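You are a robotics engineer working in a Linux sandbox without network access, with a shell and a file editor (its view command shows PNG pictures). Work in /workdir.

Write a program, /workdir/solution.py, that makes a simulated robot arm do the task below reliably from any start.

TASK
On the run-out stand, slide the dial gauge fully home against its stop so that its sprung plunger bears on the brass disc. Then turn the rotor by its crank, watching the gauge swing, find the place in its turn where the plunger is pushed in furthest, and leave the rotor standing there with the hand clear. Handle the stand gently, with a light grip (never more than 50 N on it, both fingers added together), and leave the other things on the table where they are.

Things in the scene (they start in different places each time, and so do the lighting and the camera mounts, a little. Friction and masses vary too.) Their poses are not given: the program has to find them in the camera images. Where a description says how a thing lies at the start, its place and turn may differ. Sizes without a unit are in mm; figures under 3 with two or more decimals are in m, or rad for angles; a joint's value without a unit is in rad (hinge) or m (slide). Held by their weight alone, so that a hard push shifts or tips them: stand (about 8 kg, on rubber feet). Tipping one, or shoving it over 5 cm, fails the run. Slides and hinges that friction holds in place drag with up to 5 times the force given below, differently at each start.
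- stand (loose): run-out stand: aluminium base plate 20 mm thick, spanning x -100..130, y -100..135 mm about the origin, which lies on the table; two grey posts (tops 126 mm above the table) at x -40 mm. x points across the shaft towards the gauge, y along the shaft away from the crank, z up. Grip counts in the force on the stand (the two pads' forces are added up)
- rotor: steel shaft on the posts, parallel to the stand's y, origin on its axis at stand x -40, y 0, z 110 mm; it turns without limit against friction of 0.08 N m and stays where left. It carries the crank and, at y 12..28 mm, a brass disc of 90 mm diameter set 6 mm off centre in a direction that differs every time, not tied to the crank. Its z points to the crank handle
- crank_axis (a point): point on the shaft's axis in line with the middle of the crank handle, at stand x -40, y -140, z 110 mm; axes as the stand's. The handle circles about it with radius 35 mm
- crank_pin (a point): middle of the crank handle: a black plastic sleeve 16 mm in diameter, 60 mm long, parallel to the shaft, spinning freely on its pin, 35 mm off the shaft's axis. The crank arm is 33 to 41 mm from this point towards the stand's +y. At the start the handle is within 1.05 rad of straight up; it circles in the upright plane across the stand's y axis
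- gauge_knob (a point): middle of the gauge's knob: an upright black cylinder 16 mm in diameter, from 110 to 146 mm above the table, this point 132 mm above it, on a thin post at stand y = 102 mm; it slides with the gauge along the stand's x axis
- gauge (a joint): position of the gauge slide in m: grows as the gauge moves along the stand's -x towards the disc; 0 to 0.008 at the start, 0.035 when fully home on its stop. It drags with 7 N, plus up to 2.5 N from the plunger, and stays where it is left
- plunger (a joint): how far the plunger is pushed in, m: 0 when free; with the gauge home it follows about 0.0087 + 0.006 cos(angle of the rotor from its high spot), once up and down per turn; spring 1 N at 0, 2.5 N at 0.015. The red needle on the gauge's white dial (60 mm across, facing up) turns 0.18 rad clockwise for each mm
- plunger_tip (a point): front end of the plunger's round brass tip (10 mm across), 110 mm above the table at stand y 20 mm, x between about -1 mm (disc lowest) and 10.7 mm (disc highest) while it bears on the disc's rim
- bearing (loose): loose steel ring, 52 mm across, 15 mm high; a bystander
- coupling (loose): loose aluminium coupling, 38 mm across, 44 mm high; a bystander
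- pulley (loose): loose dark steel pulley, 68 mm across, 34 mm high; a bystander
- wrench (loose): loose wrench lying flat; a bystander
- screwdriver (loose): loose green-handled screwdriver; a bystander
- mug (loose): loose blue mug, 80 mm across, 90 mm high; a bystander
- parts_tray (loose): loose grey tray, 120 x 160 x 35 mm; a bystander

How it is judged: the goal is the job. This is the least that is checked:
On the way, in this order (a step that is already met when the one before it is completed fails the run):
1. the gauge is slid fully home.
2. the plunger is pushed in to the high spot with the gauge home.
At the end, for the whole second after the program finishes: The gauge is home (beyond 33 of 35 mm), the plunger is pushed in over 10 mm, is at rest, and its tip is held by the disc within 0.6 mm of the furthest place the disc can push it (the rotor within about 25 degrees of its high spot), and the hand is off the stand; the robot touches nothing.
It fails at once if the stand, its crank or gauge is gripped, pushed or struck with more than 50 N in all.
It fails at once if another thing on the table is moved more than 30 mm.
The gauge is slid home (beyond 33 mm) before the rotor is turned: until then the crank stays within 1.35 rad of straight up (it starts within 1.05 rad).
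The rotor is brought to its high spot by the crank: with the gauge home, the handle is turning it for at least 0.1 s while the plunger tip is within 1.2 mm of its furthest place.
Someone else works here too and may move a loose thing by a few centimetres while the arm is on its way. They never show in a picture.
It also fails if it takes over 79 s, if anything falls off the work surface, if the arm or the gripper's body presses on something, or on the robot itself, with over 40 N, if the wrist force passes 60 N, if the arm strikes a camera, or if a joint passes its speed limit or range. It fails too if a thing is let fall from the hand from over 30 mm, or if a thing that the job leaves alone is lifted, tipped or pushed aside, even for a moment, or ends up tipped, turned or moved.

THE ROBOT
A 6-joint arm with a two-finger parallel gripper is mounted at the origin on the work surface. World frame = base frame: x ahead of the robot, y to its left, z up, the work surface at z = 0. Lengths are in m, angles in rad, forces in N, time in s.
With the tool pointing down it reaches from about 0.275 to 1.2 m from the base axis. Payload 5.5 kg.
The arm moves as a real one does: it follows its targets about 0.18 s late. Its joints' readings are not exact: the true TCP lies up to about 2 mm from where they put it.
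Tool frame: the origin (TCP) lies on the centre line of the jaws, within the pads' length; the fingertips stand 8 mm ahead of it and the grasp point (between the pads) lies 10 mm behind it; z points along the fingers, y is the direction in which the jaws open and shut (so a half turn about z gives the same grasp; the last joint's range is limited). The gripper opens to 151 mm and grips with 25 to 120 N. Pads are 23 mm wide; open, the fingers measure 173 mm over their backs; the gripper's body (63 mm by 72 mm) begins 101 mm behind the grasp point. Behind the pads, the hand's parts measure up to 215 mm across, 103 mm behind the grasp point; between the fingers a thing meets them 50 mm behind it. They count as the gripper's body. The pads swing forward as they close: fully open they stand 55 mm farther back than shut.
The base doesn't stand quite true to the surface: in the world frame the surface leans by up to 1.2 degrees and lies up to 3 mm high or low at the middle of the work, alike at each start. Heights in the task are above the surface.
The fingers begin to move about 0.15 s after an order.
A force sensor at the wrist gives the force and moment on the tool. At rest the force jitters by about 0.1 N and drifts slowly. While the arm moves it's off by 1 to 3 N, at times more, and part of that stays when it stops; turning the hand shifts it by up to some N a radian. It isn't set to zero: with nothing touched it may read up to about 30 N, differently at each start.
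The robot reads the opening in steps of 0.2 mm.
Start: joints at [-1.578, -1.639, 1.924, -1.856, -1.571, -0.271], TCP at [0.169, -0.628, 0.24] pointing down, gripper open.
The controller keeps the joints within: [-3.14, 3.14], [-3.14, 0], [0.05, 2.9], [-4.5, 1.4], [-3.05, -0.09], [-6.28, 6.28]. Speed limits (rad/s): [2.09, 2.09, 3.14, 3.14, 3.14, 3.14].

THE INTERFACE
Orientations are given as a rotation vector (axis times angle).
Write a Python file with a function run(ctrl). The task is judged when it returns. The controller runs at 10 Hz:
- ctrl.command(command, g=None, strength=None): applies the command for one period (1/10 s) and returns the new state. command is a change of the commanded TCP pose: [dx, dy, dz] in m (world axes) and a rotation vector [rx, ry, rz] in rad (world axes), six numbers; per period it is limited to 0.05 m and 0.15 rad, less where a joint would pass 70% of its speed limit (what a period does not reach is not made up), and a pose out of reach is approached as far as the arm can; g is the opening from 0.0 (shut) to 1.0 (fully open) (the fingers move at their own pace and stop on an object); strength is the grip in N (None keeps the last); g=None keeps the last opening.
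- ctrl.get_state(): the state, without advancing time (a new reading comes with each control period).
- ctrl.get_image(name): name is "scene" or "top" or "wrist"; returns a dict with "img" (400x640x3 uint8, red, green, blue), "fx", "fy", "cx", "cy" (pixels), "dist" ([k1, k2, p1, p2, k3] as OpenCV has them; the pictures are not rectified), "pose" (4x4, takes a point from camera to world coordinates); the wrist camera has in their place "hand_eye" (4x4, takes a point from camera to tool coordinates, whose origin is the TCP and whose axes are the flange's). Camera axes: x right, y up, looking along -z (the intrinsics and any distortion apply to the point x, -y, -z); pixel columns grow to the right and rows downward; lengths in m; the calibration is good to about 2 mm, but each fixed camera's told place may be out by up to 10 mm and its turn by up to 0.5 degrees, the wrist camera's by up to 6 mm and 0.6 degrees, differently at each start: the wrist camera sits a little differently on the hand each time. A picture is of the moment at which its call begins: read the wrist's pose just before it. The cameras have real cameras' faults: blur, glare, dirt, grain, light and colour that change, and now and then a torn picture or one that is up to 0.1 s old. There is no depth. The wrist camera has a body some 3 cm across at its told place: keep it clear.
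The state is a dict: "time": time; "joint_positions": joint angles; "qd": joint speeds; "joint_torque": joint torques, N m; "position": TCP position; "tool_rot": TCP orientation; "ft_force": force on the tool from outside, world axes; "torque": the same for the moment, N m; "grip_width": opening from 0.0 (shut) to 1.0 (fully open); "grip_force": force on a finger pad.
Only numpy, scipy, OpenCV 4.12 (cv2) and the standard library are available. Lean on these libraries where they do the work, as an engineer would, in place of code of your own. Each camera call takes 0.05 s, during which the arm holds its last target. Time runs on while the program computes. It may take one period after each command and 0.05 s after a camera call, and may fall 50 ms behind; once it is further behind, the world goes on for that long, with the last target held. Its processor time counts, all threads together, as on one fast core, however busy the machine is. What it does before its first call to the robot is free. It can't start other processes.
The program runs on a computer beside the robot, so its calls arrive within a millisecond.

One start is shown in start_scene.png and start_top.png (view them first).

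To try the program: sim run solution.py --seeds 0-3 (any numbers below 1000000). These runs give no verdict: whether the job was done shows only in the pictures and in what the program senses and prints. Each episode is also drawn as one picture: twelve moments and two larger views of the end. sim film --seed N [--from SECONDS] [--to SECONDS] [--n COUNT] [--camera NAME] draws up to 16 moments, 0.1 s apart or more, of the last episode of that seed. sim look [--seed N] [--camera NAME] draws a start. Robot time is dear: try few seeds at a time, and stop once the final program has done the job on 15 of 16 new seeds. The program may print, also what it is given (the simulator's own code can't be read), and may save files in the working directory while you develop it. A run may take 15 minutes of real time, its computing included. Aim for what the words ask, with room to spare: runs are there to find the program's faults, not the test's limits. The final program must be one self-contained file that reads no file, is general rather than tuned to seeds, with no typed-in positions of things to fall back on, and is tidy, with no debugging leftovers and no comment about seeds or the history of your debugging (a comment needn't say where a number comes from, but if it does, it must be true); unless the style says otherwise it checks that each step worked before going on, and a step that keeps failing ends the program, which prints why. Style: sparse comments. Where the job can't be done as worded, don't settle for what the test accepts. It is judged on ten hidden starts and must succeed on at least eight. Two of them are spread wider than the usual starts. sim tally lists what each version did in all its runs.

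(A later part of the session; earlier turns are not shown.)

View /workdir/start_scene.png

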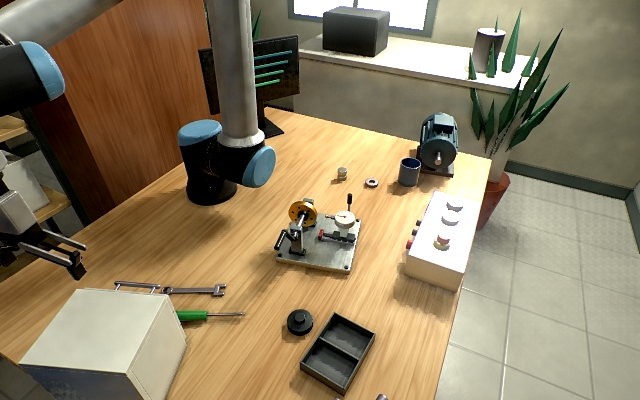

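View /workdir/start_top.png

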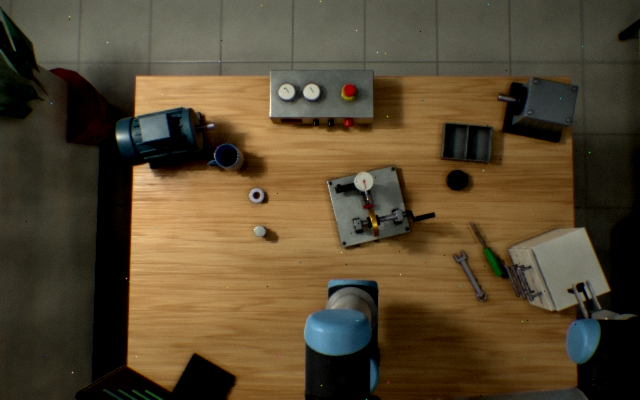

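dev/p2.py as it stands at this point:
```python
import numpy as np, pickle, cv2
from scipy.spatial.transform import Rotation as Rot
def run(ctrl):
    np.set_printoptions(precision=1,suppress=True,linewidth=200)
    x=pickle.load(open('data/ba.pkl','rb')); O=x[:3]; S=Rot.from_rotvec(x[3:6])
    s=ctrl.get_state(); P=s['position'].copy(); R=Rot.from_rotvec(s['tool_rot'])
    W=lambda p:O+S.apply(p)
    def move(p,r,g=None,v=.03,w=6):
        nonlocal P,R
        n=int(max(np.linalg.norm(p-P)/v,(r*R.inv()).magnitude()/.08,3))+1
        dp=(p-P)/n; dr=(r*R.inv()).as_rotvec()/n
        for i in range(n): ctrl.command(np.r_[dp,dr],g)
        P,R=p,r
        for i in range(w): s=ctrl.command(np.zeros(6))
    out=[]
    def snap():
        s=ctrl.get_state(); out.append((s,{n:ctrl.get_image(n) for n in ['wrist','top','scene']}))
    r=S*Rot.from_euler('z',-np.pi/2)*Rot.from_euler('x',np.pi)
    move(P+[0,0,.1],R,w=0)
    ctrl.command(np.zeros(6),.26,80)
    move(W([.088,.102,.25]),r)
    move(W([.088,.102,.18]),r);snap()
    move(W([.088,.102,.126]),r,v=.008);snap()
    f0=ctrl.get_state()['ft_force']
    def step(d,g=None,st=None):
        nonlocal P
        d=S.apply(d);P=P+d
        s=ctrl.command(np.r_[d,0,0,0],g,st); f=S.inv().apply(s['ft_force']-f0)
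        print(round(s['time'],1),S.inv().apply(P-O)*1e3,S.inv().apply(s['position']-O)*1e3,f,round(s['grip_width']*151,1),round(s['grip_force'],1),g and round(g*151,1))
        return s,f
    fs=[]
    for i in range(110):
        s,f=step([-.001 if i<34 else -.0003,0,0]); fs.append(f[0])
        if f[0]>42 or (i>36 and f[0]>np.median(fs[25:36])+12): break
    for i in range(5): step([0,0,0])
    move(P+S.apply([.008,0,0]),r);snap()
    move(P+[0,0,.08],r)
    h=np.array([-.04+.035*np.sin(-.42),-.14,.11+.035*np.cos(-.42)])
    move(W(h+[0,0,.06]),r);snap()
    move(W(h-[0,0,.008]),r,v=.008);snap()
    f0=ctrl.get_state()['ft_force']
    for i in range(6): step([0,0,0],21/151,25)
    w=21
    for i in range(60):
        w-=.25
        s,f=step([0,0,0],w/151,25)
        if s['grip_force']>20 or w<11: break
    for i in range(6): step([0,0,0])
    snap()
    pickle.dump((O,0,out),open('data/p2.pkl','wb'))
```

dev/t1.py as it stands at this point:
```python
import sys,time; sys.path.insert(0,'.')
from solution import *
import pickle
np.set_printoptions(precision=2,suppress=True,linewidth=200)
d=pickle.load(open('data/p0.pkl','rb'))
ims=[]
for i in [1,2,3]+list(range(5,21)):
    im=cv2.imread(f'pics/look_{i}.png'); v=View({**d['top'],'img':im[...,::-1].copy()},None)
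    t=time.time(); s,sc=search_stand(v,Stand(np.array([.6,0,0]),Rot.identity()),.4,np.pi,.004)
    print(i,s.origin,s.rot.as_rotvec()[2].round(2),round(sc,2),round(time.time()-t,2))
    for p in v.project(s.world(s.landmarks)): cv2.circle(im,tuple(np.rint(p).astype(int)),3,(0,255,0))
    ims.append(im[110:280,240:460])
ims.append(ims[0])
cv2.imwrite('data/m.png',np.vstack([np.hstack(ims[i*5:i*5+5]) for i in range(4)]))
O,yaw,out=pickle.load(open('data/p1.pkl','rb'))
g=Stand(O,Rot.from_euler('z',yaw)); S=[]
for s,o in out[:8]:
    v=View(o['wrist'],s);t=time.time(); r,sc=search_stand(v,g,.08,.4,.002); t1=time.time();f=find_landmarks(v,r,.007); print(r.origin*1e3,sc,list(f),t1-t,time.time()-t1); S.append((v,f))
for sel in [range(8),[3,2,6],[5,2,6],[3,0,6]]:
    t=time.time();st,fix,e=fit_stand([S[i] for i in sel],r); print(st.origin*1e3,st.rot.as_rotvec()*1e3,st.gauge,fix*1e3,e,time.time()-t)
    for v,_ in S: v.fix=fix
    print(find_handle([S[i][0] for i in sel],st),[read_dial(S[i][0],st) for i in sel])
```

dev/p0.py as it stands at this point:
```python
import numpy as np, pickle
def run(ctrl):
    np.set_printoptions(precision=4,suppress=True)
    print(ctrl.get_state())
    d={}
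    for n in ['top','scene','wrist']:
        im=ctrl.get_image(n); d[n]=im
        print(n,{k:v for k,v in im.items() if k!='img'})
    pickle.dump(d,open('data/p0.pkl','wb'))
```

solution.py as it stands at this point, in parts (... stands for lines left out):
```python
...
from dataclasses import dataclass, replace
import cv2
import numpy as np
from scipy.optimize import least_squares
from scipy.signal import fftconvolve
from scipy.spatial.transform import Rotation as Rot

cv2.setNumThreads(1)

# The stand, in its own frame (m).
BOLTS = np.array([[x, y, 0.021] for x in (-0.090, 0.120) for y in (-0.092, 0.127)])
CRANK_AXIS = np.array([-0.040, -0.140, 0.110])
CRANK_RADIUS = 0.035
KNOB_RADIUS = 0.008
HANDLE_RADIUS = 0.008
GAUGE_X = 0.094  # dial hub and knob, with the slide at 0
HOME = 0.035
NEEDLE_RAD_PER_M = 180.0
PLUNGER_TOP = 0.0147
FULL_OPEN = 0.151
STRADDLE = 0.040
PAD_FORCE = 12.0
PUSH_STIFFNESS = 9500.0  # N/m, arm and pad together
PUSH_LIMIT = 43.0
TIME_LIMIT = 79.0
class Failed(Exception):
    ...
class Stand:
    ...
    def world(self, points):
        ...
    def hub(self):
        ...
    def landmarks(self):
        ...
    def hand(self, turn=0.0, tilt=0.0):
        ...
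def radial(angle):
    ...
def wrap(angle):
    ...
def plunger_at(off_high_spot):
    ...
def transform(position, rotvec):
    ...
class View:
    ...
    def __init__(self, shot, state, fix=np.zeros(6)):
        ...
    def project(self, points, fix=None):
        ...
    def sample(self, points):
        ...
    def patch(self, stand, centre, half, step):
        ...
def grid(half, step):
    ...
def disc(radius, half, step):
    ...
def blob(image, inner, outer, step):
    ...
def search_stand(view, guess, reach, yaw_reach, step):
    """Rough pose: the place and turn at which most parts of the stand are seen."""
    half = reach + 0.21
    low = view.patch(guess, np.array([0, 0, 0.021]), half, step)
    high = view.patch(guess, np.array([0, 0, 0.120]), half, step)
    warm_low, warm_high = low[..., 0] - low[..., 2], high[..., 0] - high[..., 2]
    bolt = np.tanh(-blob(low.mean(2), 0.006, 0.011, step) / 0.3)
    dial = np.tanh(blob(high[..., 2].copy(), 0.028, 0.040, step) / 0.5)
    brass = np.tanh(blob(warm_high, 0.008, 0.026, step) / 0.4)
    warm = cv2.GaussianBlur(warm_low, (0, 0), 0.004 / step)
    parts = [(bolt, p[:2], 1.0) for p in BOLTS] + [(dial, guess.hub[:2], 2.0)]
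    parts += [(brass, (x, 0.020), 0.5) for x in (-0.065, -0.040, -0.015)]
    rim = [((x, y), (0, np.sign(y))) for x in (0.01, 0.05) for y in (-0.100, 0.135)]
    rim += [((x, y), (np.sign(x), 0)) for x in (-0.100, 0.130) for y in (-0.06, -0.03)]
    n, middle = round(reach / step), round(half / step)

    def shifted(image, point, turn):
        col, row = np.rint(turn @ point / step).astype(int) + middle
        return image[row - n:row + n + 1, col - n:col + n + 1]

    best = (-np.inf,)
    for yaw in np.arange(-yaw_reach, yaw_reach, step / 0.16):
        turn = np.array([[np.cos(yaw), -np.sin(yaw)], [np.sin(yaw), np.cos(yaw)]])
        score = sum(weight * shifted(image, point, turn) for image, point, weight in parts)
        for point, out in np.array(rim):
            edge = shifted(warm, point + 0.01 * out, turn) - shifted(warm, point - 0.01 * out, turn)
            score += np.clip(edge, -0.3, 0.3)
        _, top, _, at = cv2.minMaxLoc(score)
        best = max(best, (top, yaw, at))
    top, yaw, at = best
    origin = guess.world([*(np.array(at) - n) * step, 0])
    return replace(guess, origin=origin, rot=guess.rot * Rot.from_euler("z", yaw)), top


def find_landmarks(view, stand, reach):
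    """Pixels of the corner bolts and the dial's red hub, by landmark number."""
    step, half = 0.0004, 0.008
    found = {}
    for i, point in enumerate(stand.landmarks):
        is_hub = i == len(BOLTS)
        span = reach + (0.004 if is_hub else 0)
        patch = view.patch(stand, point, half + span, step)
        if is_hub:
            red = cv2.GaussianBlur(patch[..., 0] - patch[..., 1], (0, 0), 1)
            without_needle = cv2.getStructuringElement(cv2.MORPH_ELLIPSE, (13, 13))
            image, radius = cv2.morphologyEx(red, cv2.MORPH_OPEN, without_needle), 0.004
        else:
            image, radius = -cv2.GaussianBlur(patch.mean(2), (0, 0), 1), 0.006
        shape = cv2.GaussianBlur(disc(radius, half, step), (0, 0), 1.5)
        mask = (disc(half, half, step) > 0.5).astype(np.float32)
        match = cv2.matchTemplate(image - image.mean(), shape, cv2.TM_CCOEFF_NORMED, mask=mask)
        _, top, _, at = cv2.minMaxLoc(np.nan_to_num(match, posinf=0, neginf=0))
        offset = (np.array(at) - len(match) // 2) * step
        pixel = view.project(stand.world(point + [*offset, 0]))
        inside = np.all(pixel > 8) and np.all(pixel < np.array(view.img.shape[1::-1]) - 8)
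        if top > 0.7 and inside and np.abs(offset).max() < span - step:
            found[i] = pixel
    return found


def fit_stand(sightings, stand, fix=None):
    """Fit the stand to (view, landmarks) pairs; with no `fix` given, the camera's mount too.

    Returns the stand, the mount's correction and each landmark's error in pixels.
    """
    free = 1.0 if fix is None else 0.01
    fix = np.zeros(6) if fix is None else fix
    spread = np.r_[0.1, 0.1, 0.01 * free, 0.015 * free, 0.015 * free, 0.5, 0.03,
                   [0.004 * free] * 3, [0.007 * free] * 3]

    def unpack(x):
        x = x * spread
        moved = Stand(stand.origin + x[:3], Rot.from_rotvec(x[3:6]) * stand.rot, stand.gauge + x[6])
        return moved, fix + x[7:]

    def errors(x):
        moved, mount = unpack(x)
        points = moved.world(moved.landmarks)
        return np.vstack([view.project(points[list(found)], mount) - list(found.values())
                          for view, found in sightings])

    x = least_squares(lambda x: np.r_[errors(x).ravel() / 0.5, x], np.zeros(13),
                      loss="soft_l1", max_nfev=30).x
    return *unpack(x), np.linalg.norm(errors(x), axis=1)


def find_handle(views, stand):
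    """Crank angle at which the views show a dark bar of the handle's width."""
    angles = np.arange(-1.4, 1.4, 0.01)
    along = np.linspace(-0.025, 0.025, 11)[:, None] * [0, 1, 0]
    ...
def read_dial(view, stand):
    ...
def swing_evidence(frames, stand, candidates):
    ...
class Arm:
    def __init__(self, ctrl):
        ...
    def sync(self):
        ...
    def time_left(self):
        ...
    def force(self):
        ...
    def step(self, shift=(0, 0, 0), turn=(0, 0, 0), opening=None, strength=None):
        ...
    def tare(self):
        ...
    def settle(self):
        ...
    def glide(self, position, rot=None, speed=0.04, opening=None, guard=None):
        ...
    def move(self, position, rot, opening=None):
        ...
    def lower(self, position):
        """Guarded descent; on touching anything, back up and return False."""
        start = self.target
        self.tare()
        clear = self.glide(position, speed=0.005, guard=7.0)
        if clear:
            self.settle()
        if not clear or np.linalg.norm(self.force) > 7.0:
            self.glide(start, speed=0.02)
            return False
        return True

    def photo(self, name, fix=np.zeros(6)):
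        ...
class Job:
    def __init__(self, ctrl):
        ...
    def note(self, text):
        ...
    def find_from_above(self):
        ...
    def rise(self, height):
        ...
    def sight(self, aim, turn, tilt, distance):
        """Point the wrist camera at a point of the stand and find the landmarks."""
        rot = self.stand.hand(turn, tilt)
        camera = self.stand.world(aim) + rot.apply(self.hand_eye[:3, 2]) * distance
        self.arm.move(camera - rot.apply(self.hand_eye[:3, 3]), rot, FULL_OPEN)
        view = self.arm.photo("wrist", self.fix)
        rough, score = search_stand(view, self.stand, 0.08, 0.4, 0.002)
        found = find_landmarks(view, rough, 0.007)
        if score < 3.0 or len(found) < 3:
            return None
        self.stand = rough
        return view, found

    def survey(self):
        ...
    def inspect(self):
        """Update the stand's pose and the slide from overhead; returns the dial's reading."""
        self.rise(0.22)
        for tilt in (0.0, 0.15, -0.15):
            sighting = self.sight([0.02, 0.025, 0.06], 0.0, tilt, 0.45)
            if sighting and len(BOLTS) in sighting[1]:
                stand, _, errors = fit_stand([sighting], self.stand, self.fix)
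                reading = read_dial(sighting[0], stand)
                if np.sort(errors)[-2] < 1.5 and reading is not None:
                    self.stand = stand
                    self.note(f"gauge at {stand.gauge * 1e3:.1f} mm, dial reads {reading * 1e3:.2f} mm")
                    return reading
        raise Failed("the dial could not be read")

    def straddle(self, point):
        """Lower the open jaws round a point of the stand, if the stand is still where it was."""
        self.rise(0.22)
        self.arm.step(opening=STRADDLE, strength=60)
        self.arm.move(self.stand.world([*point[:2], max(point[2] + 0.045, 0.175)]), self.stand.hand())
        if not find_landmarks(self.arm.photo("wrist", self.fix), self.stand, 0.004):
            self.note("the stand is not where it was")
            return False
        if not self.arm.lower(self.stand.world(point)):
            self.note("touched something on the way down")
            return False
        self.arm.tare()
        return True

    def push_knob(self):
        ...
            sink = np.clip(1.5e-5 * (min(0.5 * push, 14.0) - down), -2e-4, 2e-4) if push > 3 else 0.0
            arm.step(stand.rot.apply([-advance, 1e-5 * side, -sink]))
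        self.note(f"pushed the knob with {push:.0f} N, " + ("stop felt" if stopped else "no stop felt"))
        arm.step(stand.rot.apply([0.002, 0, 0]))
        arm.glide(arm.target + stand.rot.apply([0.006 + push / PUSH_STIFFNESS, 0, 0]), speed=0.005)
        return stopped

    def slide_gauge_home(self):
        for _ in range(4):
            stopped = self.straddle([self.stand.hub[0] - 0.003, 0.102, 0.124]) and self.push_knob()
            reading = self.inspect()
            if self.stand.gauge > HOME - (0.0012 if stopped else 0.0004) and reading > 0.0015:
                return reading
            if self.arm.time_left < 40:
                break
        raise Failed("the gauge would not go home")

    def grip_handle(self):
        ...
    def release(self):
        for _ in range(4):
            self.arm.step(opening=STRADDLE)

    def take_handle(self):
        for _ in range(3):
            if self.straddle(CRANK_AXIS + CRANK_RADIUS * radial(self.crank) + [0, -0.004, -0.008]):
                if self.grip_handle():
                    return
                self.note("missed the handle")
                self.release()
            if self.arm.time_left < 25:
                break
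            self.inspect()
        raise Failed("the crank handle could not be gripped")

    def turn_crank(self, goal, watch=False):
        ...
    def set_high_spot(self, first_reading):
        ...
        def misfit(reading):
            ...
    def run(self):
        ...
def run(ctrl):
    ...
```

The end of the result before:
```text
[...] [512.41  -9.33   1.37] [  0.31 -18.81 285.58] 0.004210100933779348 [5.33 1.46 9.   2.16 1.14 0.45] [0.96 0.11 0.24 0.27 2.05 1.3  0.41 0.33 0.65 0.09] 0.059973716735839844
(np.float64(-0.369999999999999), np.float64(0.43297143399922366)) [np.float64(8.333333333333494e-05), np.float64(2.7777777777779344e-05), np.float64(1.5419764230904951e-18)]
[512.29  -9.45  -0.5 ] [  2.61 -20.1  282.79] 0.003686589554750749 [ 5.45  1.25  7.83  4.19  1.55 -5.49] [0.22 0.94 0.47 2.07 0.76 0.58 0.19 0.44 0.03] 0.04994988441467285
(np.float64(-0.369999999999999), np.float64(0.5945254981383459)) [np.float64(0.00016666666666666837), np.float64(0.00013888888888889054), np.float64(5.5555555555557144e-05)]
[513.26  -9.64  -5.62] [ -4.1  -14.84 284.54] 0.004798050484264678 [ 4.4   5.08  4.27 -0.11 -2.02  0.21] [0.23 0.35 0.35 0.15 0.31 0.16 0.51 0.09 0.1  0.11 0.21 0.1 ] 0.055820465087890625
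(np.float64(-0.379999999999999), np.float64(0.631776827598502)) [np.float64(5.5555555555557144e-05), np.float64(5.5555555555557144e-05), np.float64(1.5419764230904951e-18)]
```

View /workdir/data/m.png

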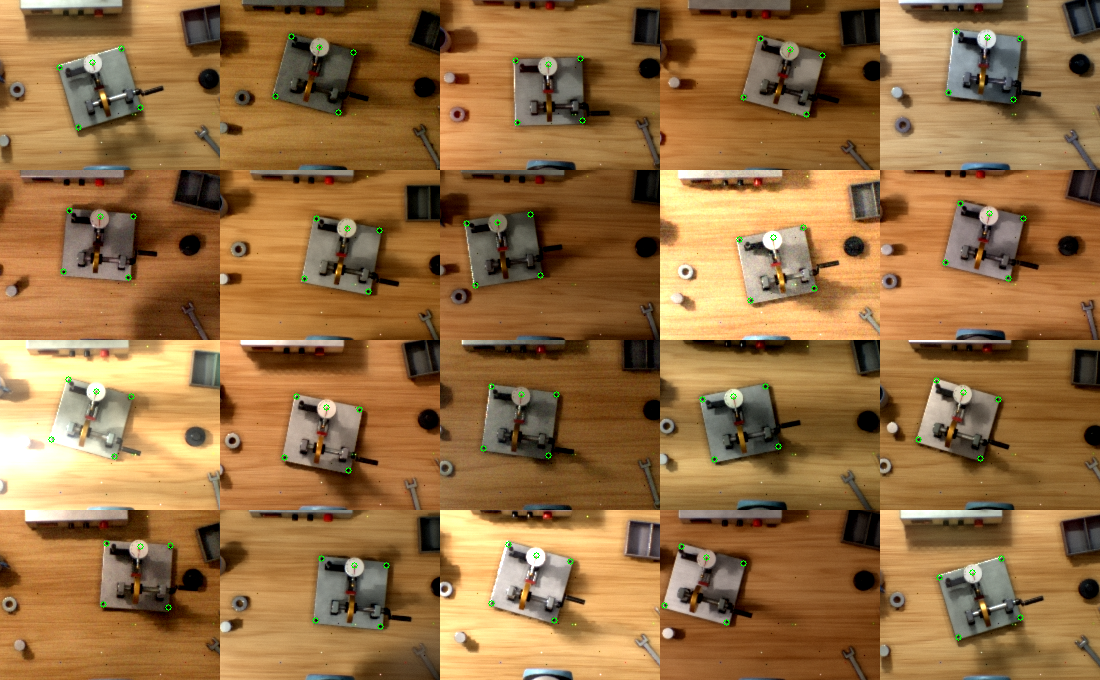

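```bash
cd /workdir; cat > dev/t2.py <<'E'
import sys,time; sys.path.insert(0,'.')
from solution import *
import pickle
x=pickle.load(open('data/ba.pkl','rb'))
st=Stand(x[:3],Rot.from_rotvec(x[3:6]),.006); fix=np.zeros(6)
O,yaw,out=pickle.load(open('data/p1.pkl','rb'))
S=[]
for s,o in out[:7]:
    v=View(o['wrist'],s); r,sc=search_stand(v,st,.08,.4,.002);S.append((v,find_landmarks(v,r,.007)))
st,fix,e=fit_stand(S,st)
rows=[]
for v,_ in S:
    v.fix=fix
    rows.append(np.vstack([np.clip((np.exp(v.patch(st,p,.016,.0002))-8)*1.6,0,255)[...,::-1] for p in st.landmarks]))
cv2.imwrite('data/m.png',np.hstack(rows))
E
python3 dev/t2.py
```

View /workdir/data/m.png

```text
[ WARN:0@1.141] global loadsave.cpp:1063 imwrite_ Unsupported depth image for selected encoder is fallbacked to CV_8U.
```

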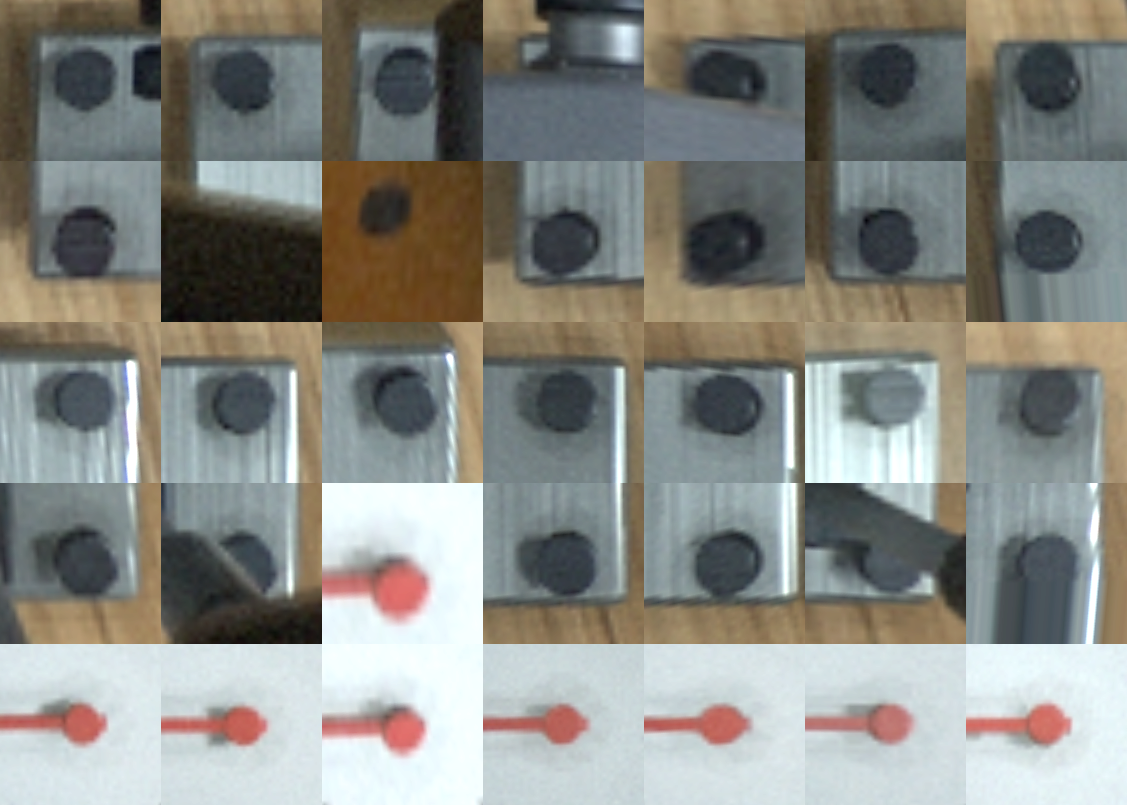

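```bash
cd /workdir; python3 - <<'E'
s=open('solution.py').read()
a=s.index("def find_landmarks"); b=s.index("def fit_stand")
s=s[:a]+'''def roundness(image, radius, step, contrast):
    """How much of a bright disc's outline is present round each pixel, up to 1."""
    image = cv2.GaussianBlur(image, (0, 0), 1.2)
    gy, gx = np.gradient(image, step / 0.001)
    size = np.hypot(gx, gy) + contrast
    x, y = grid(radius + 0.002, step)
    r = np.hypot(x, y) + 1e-9
    ring = np.exp(-0.5 * ((r - radius) / 0.0005) ** 2)
    ring /= -ring.sum() * r
    return cv2.filter2D(gx / size, -1, ring * x) + cv2.filter2D(gy / size, -1, ring * y)


def find_landmarks(view, stand, reach):
    """Pixels of the corner bolts and the dial's red hub, by landmark number."""
    step, margin = 0.00025, 40
    found = {}
    for i, point in enumerate(stand.landmarks):
        if i == HUB:
            patch = view.patch(stand, point, 1.5 * reach + margin * step, step)
            match = roundness(patch[..., 0] - patch[..., 1], 0.004, step, 0.04)
        else:
            patch = view.patch(stand, point, reach + margin * step, step)
            match = roundness(-patch.mean(2), 0.006, step, 0.08)
        match = match[margin:-margin, margin:-margin]
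        _, top, _, at = cv2.minMaxLoc(match)
        pixel = view.project(stand.world(point + [*(np.array(at) - len(match) // 2) * step, 0]))
        in_picture = np.all(pixel > 8) and np.all(pixel < np.array(view.img.shape[1::-1]) - 8)
        if top > 0.35 and in_picture and 0 < min(at) and max(at) < len(match) - 1:
            found[i] = pixel
    return found


'''+s[b:]
s=s.replace("CRANK_AXIS = ","HUB = len(BOLTS)  # the dial's hub is the landmark after the bolts\nCRANK_AXIS = ",1).replace("len(BOLTS) in","HUB in")
open('solution.py','w').write(s)
E
cat > dev/t3.py <<'E'
import sys,time
src=open('solution.py').read().replace("        if top > 0.35","        print(i,round(top,2),end=' | ')\n        if top > 0.35")
exec(src)
import pickle
np.set_printoptions(precision=2,suppress=True,linewidth=200)
O,yaw,out=pickle.load(open('data/p1.pkl','rb'))
g=Stand(O,Rot.from_euler('z',yaw)); S=[]
for s,o in out[:8]:
    v=View(o['wrist'],s); r,sc=search_stand(v,g,.08,.4,.002); t1=time.time();f=find_landmarks(v,r,.007); print(list(f),time.time()-t1); S.append((v,f))
for sel in [range(8),[3,2,6],[5,2,6],[3,0,6]]:
    t=time.time();st,fix,e=fit_stand([S[i] for i in sel],r); print(st.origin*1e3,st.rot.as_rotvec()*1e3,st.gauge,fix*1e3,e,time.time()-t)
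    for v,_ in S: v.fix=fix
    print(find_handle([S[i][0] for i in sel],st))
def res(x):
    L=np.array([[a,b,.022] for a in (.015-x[12],.015+x[12]) for b in (.0175-x[13],.0175+x[13])]+[[x[14],.02,x[15]]])
    P=x[:3]+Rot.from_rotvec(x[3:6]).apply(L)
    return np.r_[np.vstack([v.project(P[list(f)],x[6:12])-list(f.values()) for v,f in S]).ravel(),x[6:9]/.01,x[9:12]/.02]
r=least_squares(res,np.r_[st.origin,st.rot.as_rotvec(),np.zeros(6),.105,.11,.088,.122],loss='cauchy',f_scale=.5,x_scale=.01);print(r.x*1e3,r.fun)
E
python3 dev/t3.py
```

```text
0 0.73 | 1 0.53 | 2 0.68 | 3 0.54 | 4 0.79 | [0, 1, 2, 3, 4] 0.027109861373901367
0 0.68 | 1 0.26 | 2 0.67 | 3 0.3 | 4 0.78 | [0, 2, 4] 0.025799036026000977
0 0.42 | 1 0.12 | 2 0.58 | 3 0.65 | 4 0.82 | [0, 2, 3, 4] 0.027214527130126953
0 0.34 | 1 0.58 | 2 0.63 | 3 0.58 | 4 0.77 | [1, 2, 3, 4] 0.028393983840942383
0 0.45 | 1 0.53 | 2 0.59 | 3 0.57 | 4 0.79 | [0, 1, 2, 3, 4] 0.027091503143310547
0 0.67 | 1 0.64 | 2 0.52 | 3 0.25 | 4 0.76 | [0, 1, 2, 4] 0.02663588523864746
0 0.61 | 1 0.63 | 2 0.45 | 3 0.43 | 4 0.77 | [0, 2, 4] 0.025391340255737305
0 0.46 | 1 0.49 | 2 0.24 | 3 0.25 | 4 0.81 | [0, 4] 0.0263826847076416
[513.61  -9.22  -1.36] [ -3.37 -11.83 270.35] 0.005242790902968958 [  6.77   3.49   7.4    0.62   3.75 -13.85] [ 0.44  0.62  0.58  0.43  0.14  0.33  0.31  0.31  0.45  0.7   2.78  0.85  0.35  0.16  0.27  0.2   0.57  2.04  0.86  0.58  0.72  0.97  0.31  0.46  0.76  0.28  0.36  0.09 13.34  0.12] 0.11016488075256348
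(np.float64(-0.40999999999999903), np.float64(0.488817452183654))
[513.11  -9.17   0.74] [ -0.3  -17.28 284.32] 0.004632691371851865 [ 5.19  1.69  8.89  2.42  0.44 -0.74] [0.55 0.13 0.6  0.26 0.1  0.98 1.75 0.48 0.2  0.54 0.15] 0.05697035789489746
(np.float64(-0.399999999999999), np.float64(0.43777899486117405))
[512.95  -9.21  -0.26] [  2.04 -12.58 275.56] 0.004697719527308951 [  7.4    1.38   7.42   4.3    5.51 -11.45] [0.4  0.54 0.51 0.3  0.38 1.02 1.   0.48 0.51 0.57 0.08] 0.06681013107299805
(np.float64(-0.40999999999999903), np.float64(0.5888960508071501))
[513.65  -9.49  -6.01] [ -4.7  -11.31 284.29] 0.005280699690691221 [ 4.63  5.59  3.56 -0.52 -1.67  0.1 ] [0.14 0.08 0.11 0.12 0.17 0.12 0.27 0.18 0.26 0.04 0.18 0.16] 0.06046700477600098
(np.float64(-0.40999999999999903), np.float64(0.6364272856582519))
[513.46  -9.77  -2.17  -4.51 -10.88 267.9    6.49   2.49  -0.63   2.82   3.41 -15.97 103.2  107.76  87.24 123.03] [  0.05  -0.06   0.19   0.03   0.12   0.13   0.05   0.02  -0.02   0.03   0.02  -0.02   0.14  -0.1    0.03   0.14  -0.73  -0.22  -0.32   0.2   -1.73  -2.4    0.03   0.07  -0.05   0.19   0.08  -0.1
  -0.01  -0.11   0.08  -0.06   0.22   0.3    1.15  -1.85   0.81   0.02   0.03   0.08   0.25  -0.09  -0.7   -0.16  -0.11  -0.23  -0.25   0.28  -0.16   0.12  -0.19   0.14  -0.04  -0.04   0.04  -0.17
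 -13.5   -0.6   -0.05   0.19   0.65   0.25  -0.06   0.14   0.17  -0.8 ]
```

```bash
cd /workdir; cat > dev/mk.sh <<'E'
cat solution.py - > dev/rec.py <<'F'

import pickle, glob
_run = run
class _Rec:
    def __init__(s,c): s.c=c; s.log=[]; s.shots=[]
    def get_state(s): return s.c.get_state()
    def command(s,a,g=None,st=None):
        r=s.c.command(a,g,st); s.log.append((np.array(a),g,r)); return r
    def get_image(s,n):
        st=s.c.get_state(); r=s.c.get_image(n); s.shots.append((n,st,r)); return r
_calls=[]
def _spy(name):
    f=globals()[name]
    def g(*a):
        r=f(*a); _calls.append((name,a,r)); return r
    globals()[name]=g
for _n in ('search_stand','find_landmarks','fit_stand','find_handle','swing_evidence','read_dial'): _spy(_n)
def _plain(o):
    if isinstance(o,(View,Stand)): return (type(o).__name__,dict(o.__dict__))
    if isinstance(o,(list,tuple)): return [_plain(x) for x in o]
    return o
def run(ctrl):
    c=_Rec(ctrl)
    try: _run(c)
    finally:
        n=len(glob.glob('data/run_*.pkl')); print('record',n)
        pickle.dump((c.log,_plain(_calls)),open(f'data/run_{n}.pkl','wb'))
F
E
cat > dev/lib.py <<'E'
import sys,pickle; sys.path.insert(0,'.')
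from solution import *
np.set_printoptions(precision=2,suppress=True,linewidth=200)
def un(o):
    if isinstance(o,tuple):
        x=object.__new__({'View':View,'Stand':Stand}[o[0]]); x.__dict__.update(o[1]); return x
    if isinstance(o,list): return [un(x) for x in o]
    return o
def load(n):
    log,calls=pickle.load(open(f'data/run_{n}.pkl','rb')); return log,un(calls)
def summary(n):
    log,calls=load(n); print('== run',n)
    for name,a,r in calls:
        if name=='search_stand': print(' search',r[0].origin*1e3,round(r[0].rot.as_rotvec()[2],3),round(r[1],1),end='' if a[2]<.2 else '\n')
        if name=='find_landmarks': print(' found',list(r))
        if name=='fit_stand': print(' fit',r[0].origin*1e3,r[0].rot.as_rotvec()*1e3,round(r[0].gauge*1e3,2),r[1]*1e3,r[2])
        if name=='find_handle': print(' handle',np.array(r))
        if name=='swing_evidence': print(' swing',r.argmax(),r.max().round(1))
def trace(n,t0,t1,k=1):
    log,calls=load(n); st=[r[0] for nm,a,r in calls if nm=='fit_stand'][0]; f0=None
    for a,g,s in log[::k]:
        if t0<=s['time']<=t1:
            f0=s['ft_force'] if f0 is None else f0
            print(round(s['time'],2),st.rot.inv().apply(s['position']-st.origin)*1e3,st.rot.inv().apply(s['ft_force']-f0),round(s['grip_width']*151,1),round(s['grip_force'],1))
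E
sh dev/mk.sh; sim run dev/rec.py --seeds 1-2; python3 -c "
from dev.lib import *
summary(0);summary(1)"
```

```text
seed 1: ran (23.32 s, 0.17 s of it while the program computed)
  peaks (forces smoothed over 0.04 s; joint_speed as a share of its limit): {'wrist_N': 18.76, 'joint_speed': 0.49}
  printed:
      7.8 s  stand found, gauge at 5.0 mm, crank at -0.40 rad
     17.2 s  pushed the knob with 18 N, stop felt
     21.7 s  stopped: the dial could not be read
    record 1
seed 2: stopped at 11.39 s: the force at the wrist passed 60 N (11.39 s, 0.17 s of it while the program computed)
  peaks (forces smoothed over 0.04 s; joint_speed as a share of its limit): {'wrist_N': 60.75, 'joint_speed': 0.5}; upsets: ['stand was moved 19 mm at 11.3 s']
  printed:
      7.9 s  stand found, gauge at 0.2 mm, crank at 0.18 rad
    record 0
seed 1 drawn, picture: /workdir/pics/film_5_1.png
seed 2 drawn, picture: /workdir/pics/film_5_2.png
2 run
== run 0
 search [556.  16.   0.] -0.242 9.8
 search [540.97  13.52   0.  ] -0.242 7.2 found [0, 1, 2, 3, 4]
 search [548.71  19.86   0.  ] -0.242 5.1 found [0, 2, 4]
 search [552.12  16.96   0.  ] -0.242 7.4 found [0, 1, 2, 4]
 fit [547.91  14.05  -0.46] [  -2.74  -16.27 -238.41] 0.21 [ 1.33  3.51 10.09  1.5   6.54 -0.54] [0.17 0.06 0.13 0.25 0.16 0.57 0.2  0.59 0.18 0.08 0.51 0.09]
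 handle [0.18 0.5 ]
 found [1, 3, 4]
== run 1
 search [504.   8.   0.] 0.283 8.7
 search [507.91  -5.44   0.  ] 0.283 7.7 found [0, 1, 2, 3, 4]
 search [515.6  -3.2   0. ] 0.283 6.9 found [0, 1, 2, 4]
 search [518.39 -12.81   0.  ] 0.283 7.7 found [0, 1, 2, 3, 4]
 fit [513.45  -9.54  -0.95] [ -4.36 -15.62 282.7 ] 4.97 [ 5.81  2.42  8.17  2.22  1.7  -1.4 ] [0.3  0.15 0.2  0.26 0.2  0.24 5.16 0.2  0.85 0.25 0.05 0.41 0.3  0.22]
 handle [-0.4   0.52]
 found [1, 3, 4]
 search [513.45  -9.54  -0.95] 0.283 7.1 found [0, 1, 2, 3]
 search [513.45  -9.54  -0.95] 0.283 7.4 found [0, 1, 2, 3]
 search [513.45  -9.54  -0.95] 0.283 6.8 found [0, 1, 2, 3]
```

```bash
cd /workdir; python3 -c "
from dev.lib import *
trace(0,9.5,12);print();trace(1,11,18,2)"; sim film --seed 2 --from 10.2 --to 11.4 --n 12 --camera wrist
```

View /workdir/pics/film_5_2.png

```text
9.53 [ 82.85  84.67 194.4 ] [0. 0. 0.] 40.0 0.0
9.62 [ 86.41  92.65 185.24] [-0.    0.31  1.15] 40.0 0.0
9.72 [ 88.8   98.   179.23] [0.79 0.48 0.35] 40.0 0.0
9.82 [ 89.92 100.47 176.43] [0.55 0.54 0.65] 40.0 0.0
9.93 [ 90.46 101.42 175.5 ] [0.16 0.31 0.94] 40.0 0.0
10.03 [ 90.68 101.79 175.2 ] [0.14 0.91 1.33] 40.0 0.0
10.12 [ 90.72 101.91 175.09] [0.43 0.44 1.26] 40.0 0.0
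10.38 [ 90.77 101.95 175.06] [0.18 0.66 1.11] 40.0 0.0
10.47 [ 90.79 101.97 175.01] [0.43 0.5  0.76] 40.0 0.0
10.57 [ 90.79 102.   174.94] [0.57 0.62 1.11] 40.0 0.0
10.68 [ 90.85 101.96 174.08] [0.73 1.01 1.26] 40.0 0.0
10.78 [ 90.86 101.98 171.99] [0.51 0.87 1.58] 40.0 0.0
10.88 [ 90.84 102.01 168.5 ] [-0.04  0.47  1.51] 40.0 0.0
10.97 [ 90.81 101.97 164.26] [0.59 0.83 1.74] 40.0 0.0
11.07 [ 90.8  101.97 159.73] [0.59 0.82 1.77] 40.0 0.0
11.18 [ 90.8  101.96 155.14] [0.23 0.83 1.33] 40.0 0.0
11.28 [ 90.82 101.98 150.56] [0.11 1.18 1.88] 40.0 0.0
11.38 [ 93.19 102.13 148.92] [-20.16  -3.68  66.29] 40.0 32.5

11.07 [ 86.06 101.98 155.16] [0. 0. 0.] 40.0 0.0
11.27 [ 86.04 102.01 145.86] [ 0.45 -0.33 -0.44] 40.0 0.0
11.47 [ 86.04 101.95 136.61] [ 0.77 -0.53 -0.57] 40.0 0.0
11.67 [ 86.04 101.99 128.34] [-0.14 -0.71 -0.83] 40.0 0.0
11.87 [ 85.96 102.04 124.6 ] [ 0.1  -0.33 -0.43] 40.0 0.0
12.07 [ 86.02 101.99 124.07] [ 0.26 -0.77 -0.38] 40.0 0.0
12.27 [ 86.03 102.   124.02] [ 0.32 -0.44 -0.46] 40.0 0.0
12.47 [ 85.35 101.97 124.03] [ 0.39 -0.3   0.06] 40.0 0.0
12.67 [ 83.23 102.01 123.99] [ 0.39 -0.08  0.15] 40.0 0.0
12.87 [ 80.89 101.99 124.02] [ 0.48 -0.19 -0.41] 40.0 0.0
13.07 [ 78.51 102.05 124.03] [ 0.49 -0.36 -0.2 ] 40.0 0.0
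13.27 [ 76.3  102.02 124.1 ] [ 5.86  0.11 -3.1 ] 40.0 2.6
13.47 [ 74.41 102.02 124.16] [11.94 -0.32 -7.14] 40.0 5.7
13.67 [ 72.24 102.02 124.09] [12.26  0.82 -4.47] 40.0 5.7
13.87 [ 70.09 102.03 124.02] [12.28  2.05 -2.03] 40.0 5.7
14.07 [ 67.91 102.04 123.93] [11.77  2.38  0.69] 40.0 5.7
14.27 [ 65.59 102.07 123.86] [11.96  2.7   2.05] 40.0 5.7
14.47 [ 63.33 102.08 123.88] [11.76  3.38  2.74] 40.0 5.7
14.67 [ 60.97 102.11 123.83] [12.07  2.93  3.81] 40.0 5.7
14.87 [ 58.66 102.18 123.85] [11.76  2.9   4.32] 40.0 5.7
15.07 [ 56.28 102.22 123.85] [11.9   2.69  4.88] 40.0 5.7
15.27 [ 53.91 102.25 123.85] [11.8   2.85  4.87] 40.0 5.7
15.47 [ 51.61 102.31 123.87] [11.79  2.05  5.17] 40.0 5.7
15.67 [ 50.52 102.31 123.87] [12.64  1.96  4.23] 40.0 6.2
15.87 [ 49.93 102.38 123.83] [12.65  1.63  4.52] 40.0 6.3
16.07 [ 49.47 102.34 123.86] [12.53  1.69  4.84] 40.0 6.3
16.27 [ 48.97 102.37 123.82] [12.64  1.58  5.13] 40.0 6.3
16.47 [ 48.53 102.39 123.85] [12.87  1.2   5.22] 40.0 6.3
16.67 [ 48.06 102.4  123.87] [12.85  1.03  5.28] 40.0 6.4
16.87 [ 47.55 102.42 123.87] [13.07  0.8   5.45] 40.0 6.4
17.07 [ 47.21 102.45 123.85] [16.05  0.63  3.08] 40.0 8.0
17.27 [ 47.12 102.44 123.9 ] [18.08  0.49  1.91] 40.0 9.0
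17.47 [ 47.96 102.53 123.19] [ 3.13 -0.83  2.46] 40.0 1.4
17.67 [ 51.08 102.89 122.26] [ 0.21 -0.2  -0.49] 40.0 0.0
17.87 [ 53.51 102.97 127.21] [ 1.03 -0.31 -1.52] 40.0 0.0
picture: /workdir/pics/part_0_2.png
```

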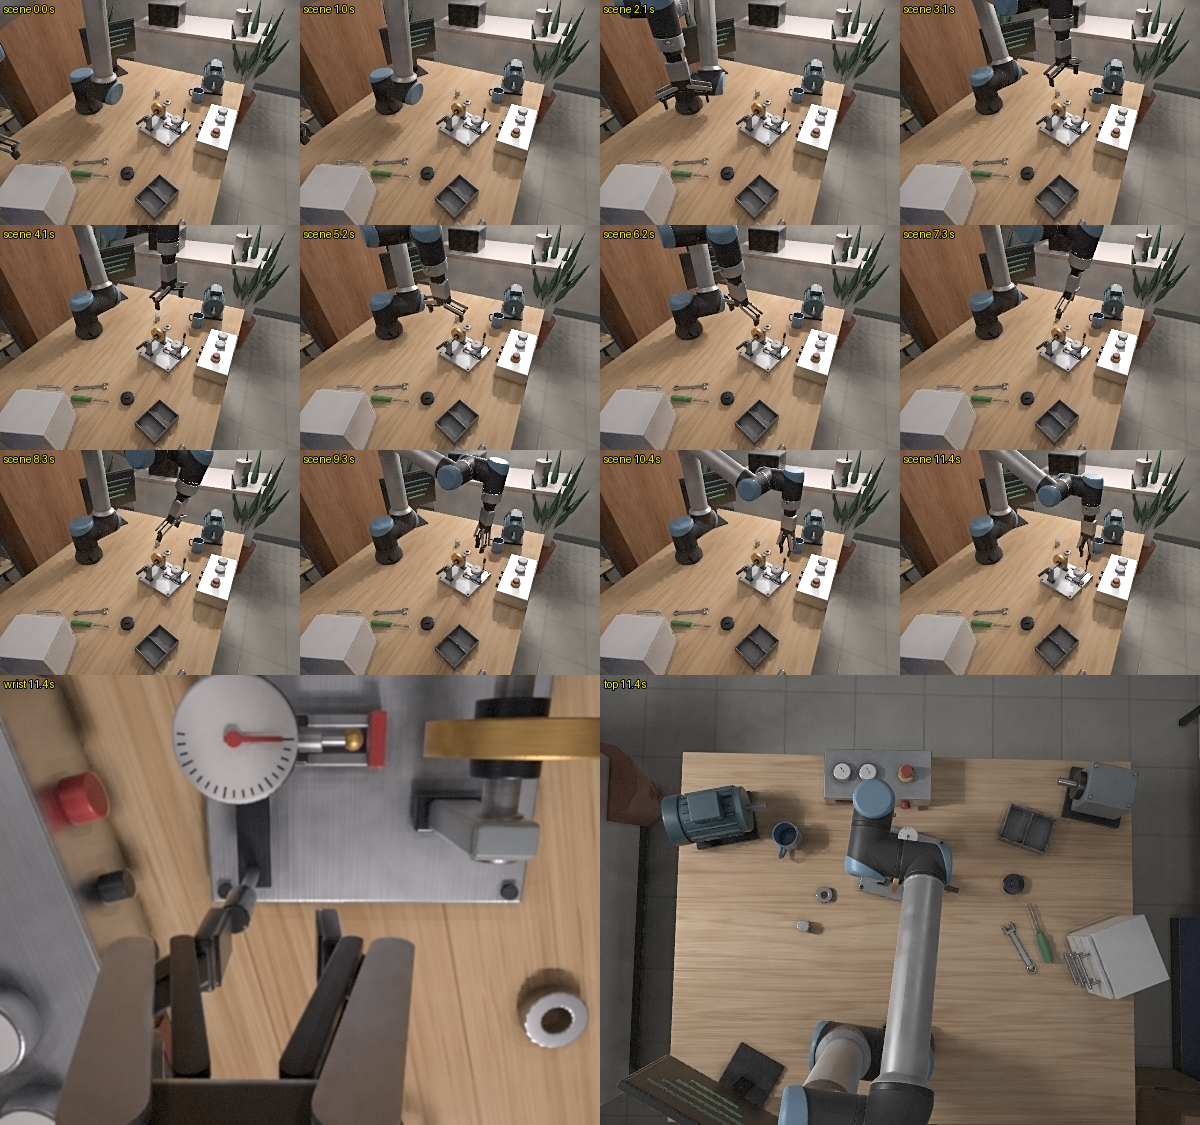

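View /workdir/pics/part_0_2.png

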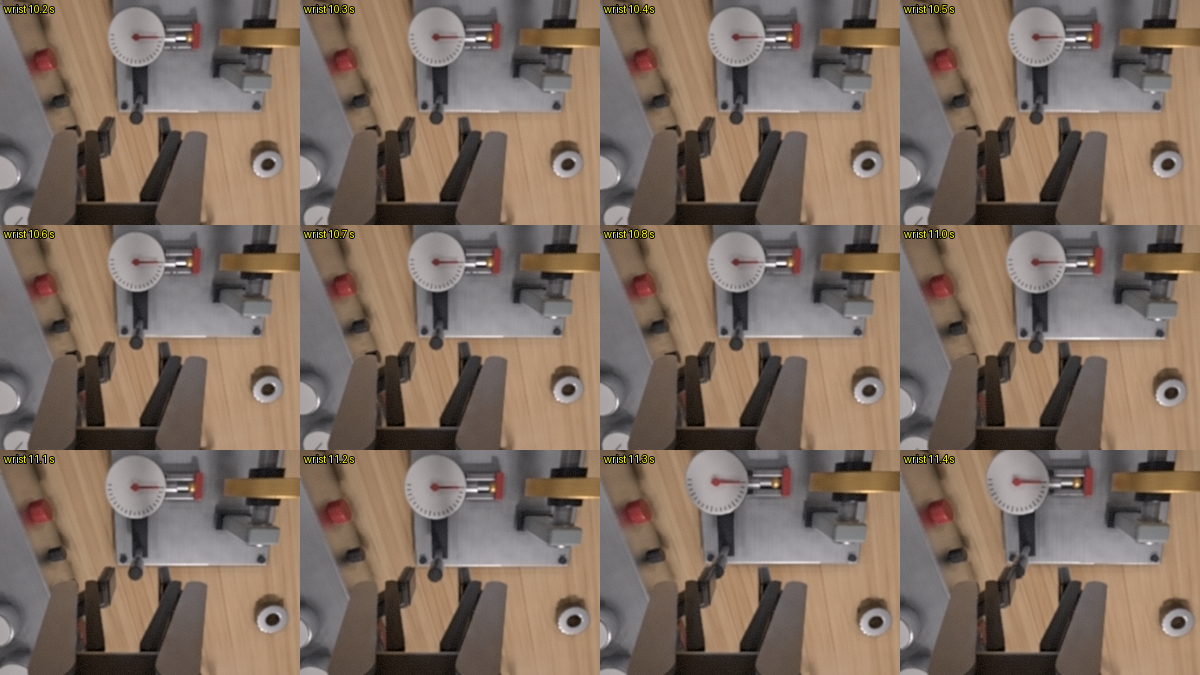

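```bash
cd /workdir; python3 - <<'E'
import pickle,numpy as np
from dev.lib import *
d=pickle.load(open('data/p0.pkl','rb'))
sc=View(d['scene'],None); tp=View(d['top'],None)
import cv2
a=cv2.resize(sc.img[140:310,380:520,::-1],None,fx=5,fy=5,interpolation=cv2.INTER_CUBIC); b=cv2.resize(tp.img[20:190,240:380,::-1],None,fx=5,fy=5,interpolation=cv2.INTER_CUBIC)
cv2.imwrite('data/m.png',np.hstack([a,b]))
E
python3 - <<'E'
s=open('/workdir/solution.py').read()
def rep(a,b):
    global s
    assert s.count(a)==1,a
    s=s.replace(a,b)
rep('''    parts = [(bolt, p[:2], 1.0) for p in BOLTS] + [(dial, guess.hub[:2], 2.0)]
    parts += [(brass, (x, 0.020), 0.5) for x in (-0.065, -0.040, -0.015)]
''','''    parts = [(bolt, p[:2], 1.0) for p in BOLTS]
    parts += [(brass, (x, 0.020), 0.5) for x in (-0.065, -0.040, -0.015)]
    dial_places = [(GAUGE_X - slide, 0.020) for slide in np.linspace(0.004, HOME, 4)]
''')
rep('''        for point, out in np.array(rim):''','''        score += 2 * np.max([shifted(dial, point, turn) for point in dial_places], 0)
        for point, out in np.array(rim):''')
rep('''def find_landmarks(view, stand, reach):''','''def find_landmarks(view, stand, reach, hub_reach):''')
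rep("1.5 * reach + margin","hub_reach + margin")
rep("top > 0.35","top > 0.4")
rep('''    x = least_squares(lambda x: np.r_[errors(x).ravel() / 0.5, x], np.zeros(13),
                      loss="soft_l1", max_nfev=30).x
    return *unpack(x), np.linalg.norm(errors(x), axis=1)
''','''    x, sigma = np.zeros(len(spread)), 1.0
    for outlier in (1.5, 0.7, 0.7, 0.7):
        x = least_squares(lambda x: np.r_[(errors(x) / sigma).ravel(), x], x, max_nfev=6).x
        miss = np.linalg.norm(errors(x), axis=1)
        sigma = 0.3 * np.hypot(1, miss / outlier)[:, None]
    return *unpack(x), miss
''')
rep("find_landmarks(view, rough, 0.007)","find_landmarks(view, replace(rough, gauge=HOME / 2), 0.007, HOME / 2 + 0.008)")
rep("speed=0.005, guard=7.0","speed=0.009, guard=7.0")
a=s.index("    def straddle"); b=s.index("    def slide_gauge_home")
s=s[:a]+'''    def unmoved(self, landmarks_in_view):
        found = find_landmarks(self.arm.photo("wrist", self.fix), self.stand, 0.004, 0.004)
        if len(found) < landmarks_in_view:
            self.note("the stand is not where it was")
        return len(found) >= landmarks_in_view

    def straddle(self, point, landmarks_in_view):
        """Put the jaws either side of a point of the stand.

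        Fully open, the pads stand back clear of the stand even if it has been moved, so the
        hand goes all the way first and the jaws close only after a last look.
        """
        arm = self.arm
        self.rise(0.20)
        arm.move(self.stand.world([*point[:2], 0.19]), self.stand.hand(), FULL_OPEN)
        if not arm.lower(self.stand.world(point)):
            self.note("touched something on the way down")
            return False
        if not self.unmoved(landmarks_in_view):
            return False
        arm.tare()
        for opening in np.r_[np.linspace(FULL_OPEN, STRADDLE, 12)[1:], STRADDLE, STRADDLE]:
            arm.step(opening=opening, strength=25)
            if np.linalg.norm(arm.force) > 5:
                self.note("touched something while closing the jaws")
                self.release()
                return False
        arm.tare()
        return True

    def push_knob(self):
        """Push the knob with one pad until the stop is felt, bearing down so that the feet hold."""
        arm, stand = self.arm, self.stand
        gap = STRADDLE / 2 - KNOB_RADIUS
        pushes = []
        while True:
            push, side, down = stand.rot.inv().apply(arm.force)
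            x, _, z = stand.rot.inv().apply(arm.target - stand.origin)
            to_go = x + gap + push / PUSH_STIFFNESS - (GAUGE_X - HOME)
            near = to_go < 0.0035
            stopped = near and len(pushes) > 8 and push > np.median(pushes[-8:-2]) + 3.5
            if stopped or to_go < -0.004 or push > PUSH_LIMIT or np.linalg.norm(arm.force) > PUSH_LIMIT + 3:
                break
            pushes.append(push)
            advance = 0.00025 if near else 0.0012 if push < 22 else 0.0007
            if push < 3:
                sink = 0.7 * advance
            else:
                lacking = min(0.5 * push, 14.0) - down
                sink = np.clip(3e-5 * lacking, -3e-4, 6e-4)
                advance *= np.clip(1.2 - lacking / 12, 0.3, 1)
            sink = min(sink, z - 0.116)
            arm.step(stand.rot.apply([-advance, 2e-5 * side, -sink]), strength=60)
        self.note(f"pushed the knob with {push:.0f} N, " + ("stop felt" if stopped else "no stop felt"))
        arm.step(stand.rot.apply([0.002, 0, 0.0015]))
        arm.glide(arm.target + stand.rot.apply([0.006 + push / PUSH_STIFFNESS, 0, 0.003]), speed=0.005)
        return stopped

'''+s[b:]
rep('''            stopped = self.straddle([self.stand.hub[0] - 0.003, 0.102, 0.124]) and self.push_knob()
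''','''            knob = [self.stand.hub[0] - 0.004, 0.102, 0.129]
            stopped = self.straddle(knob, 2) and self.unmoved(2) and self.push_knob()
''')
rep("self.arm.step(opening=STRADDLE)","self.arm.step(opening=FULL_OPEN)")
rep("[0, -0.004, -0.008]):","[0, -0.004, -0.008], 1):")
open('/workdir/solution.py','w').write(s)
E
cd /workdir; sh dev/mk.sh
```

View /workdir/data/m.png

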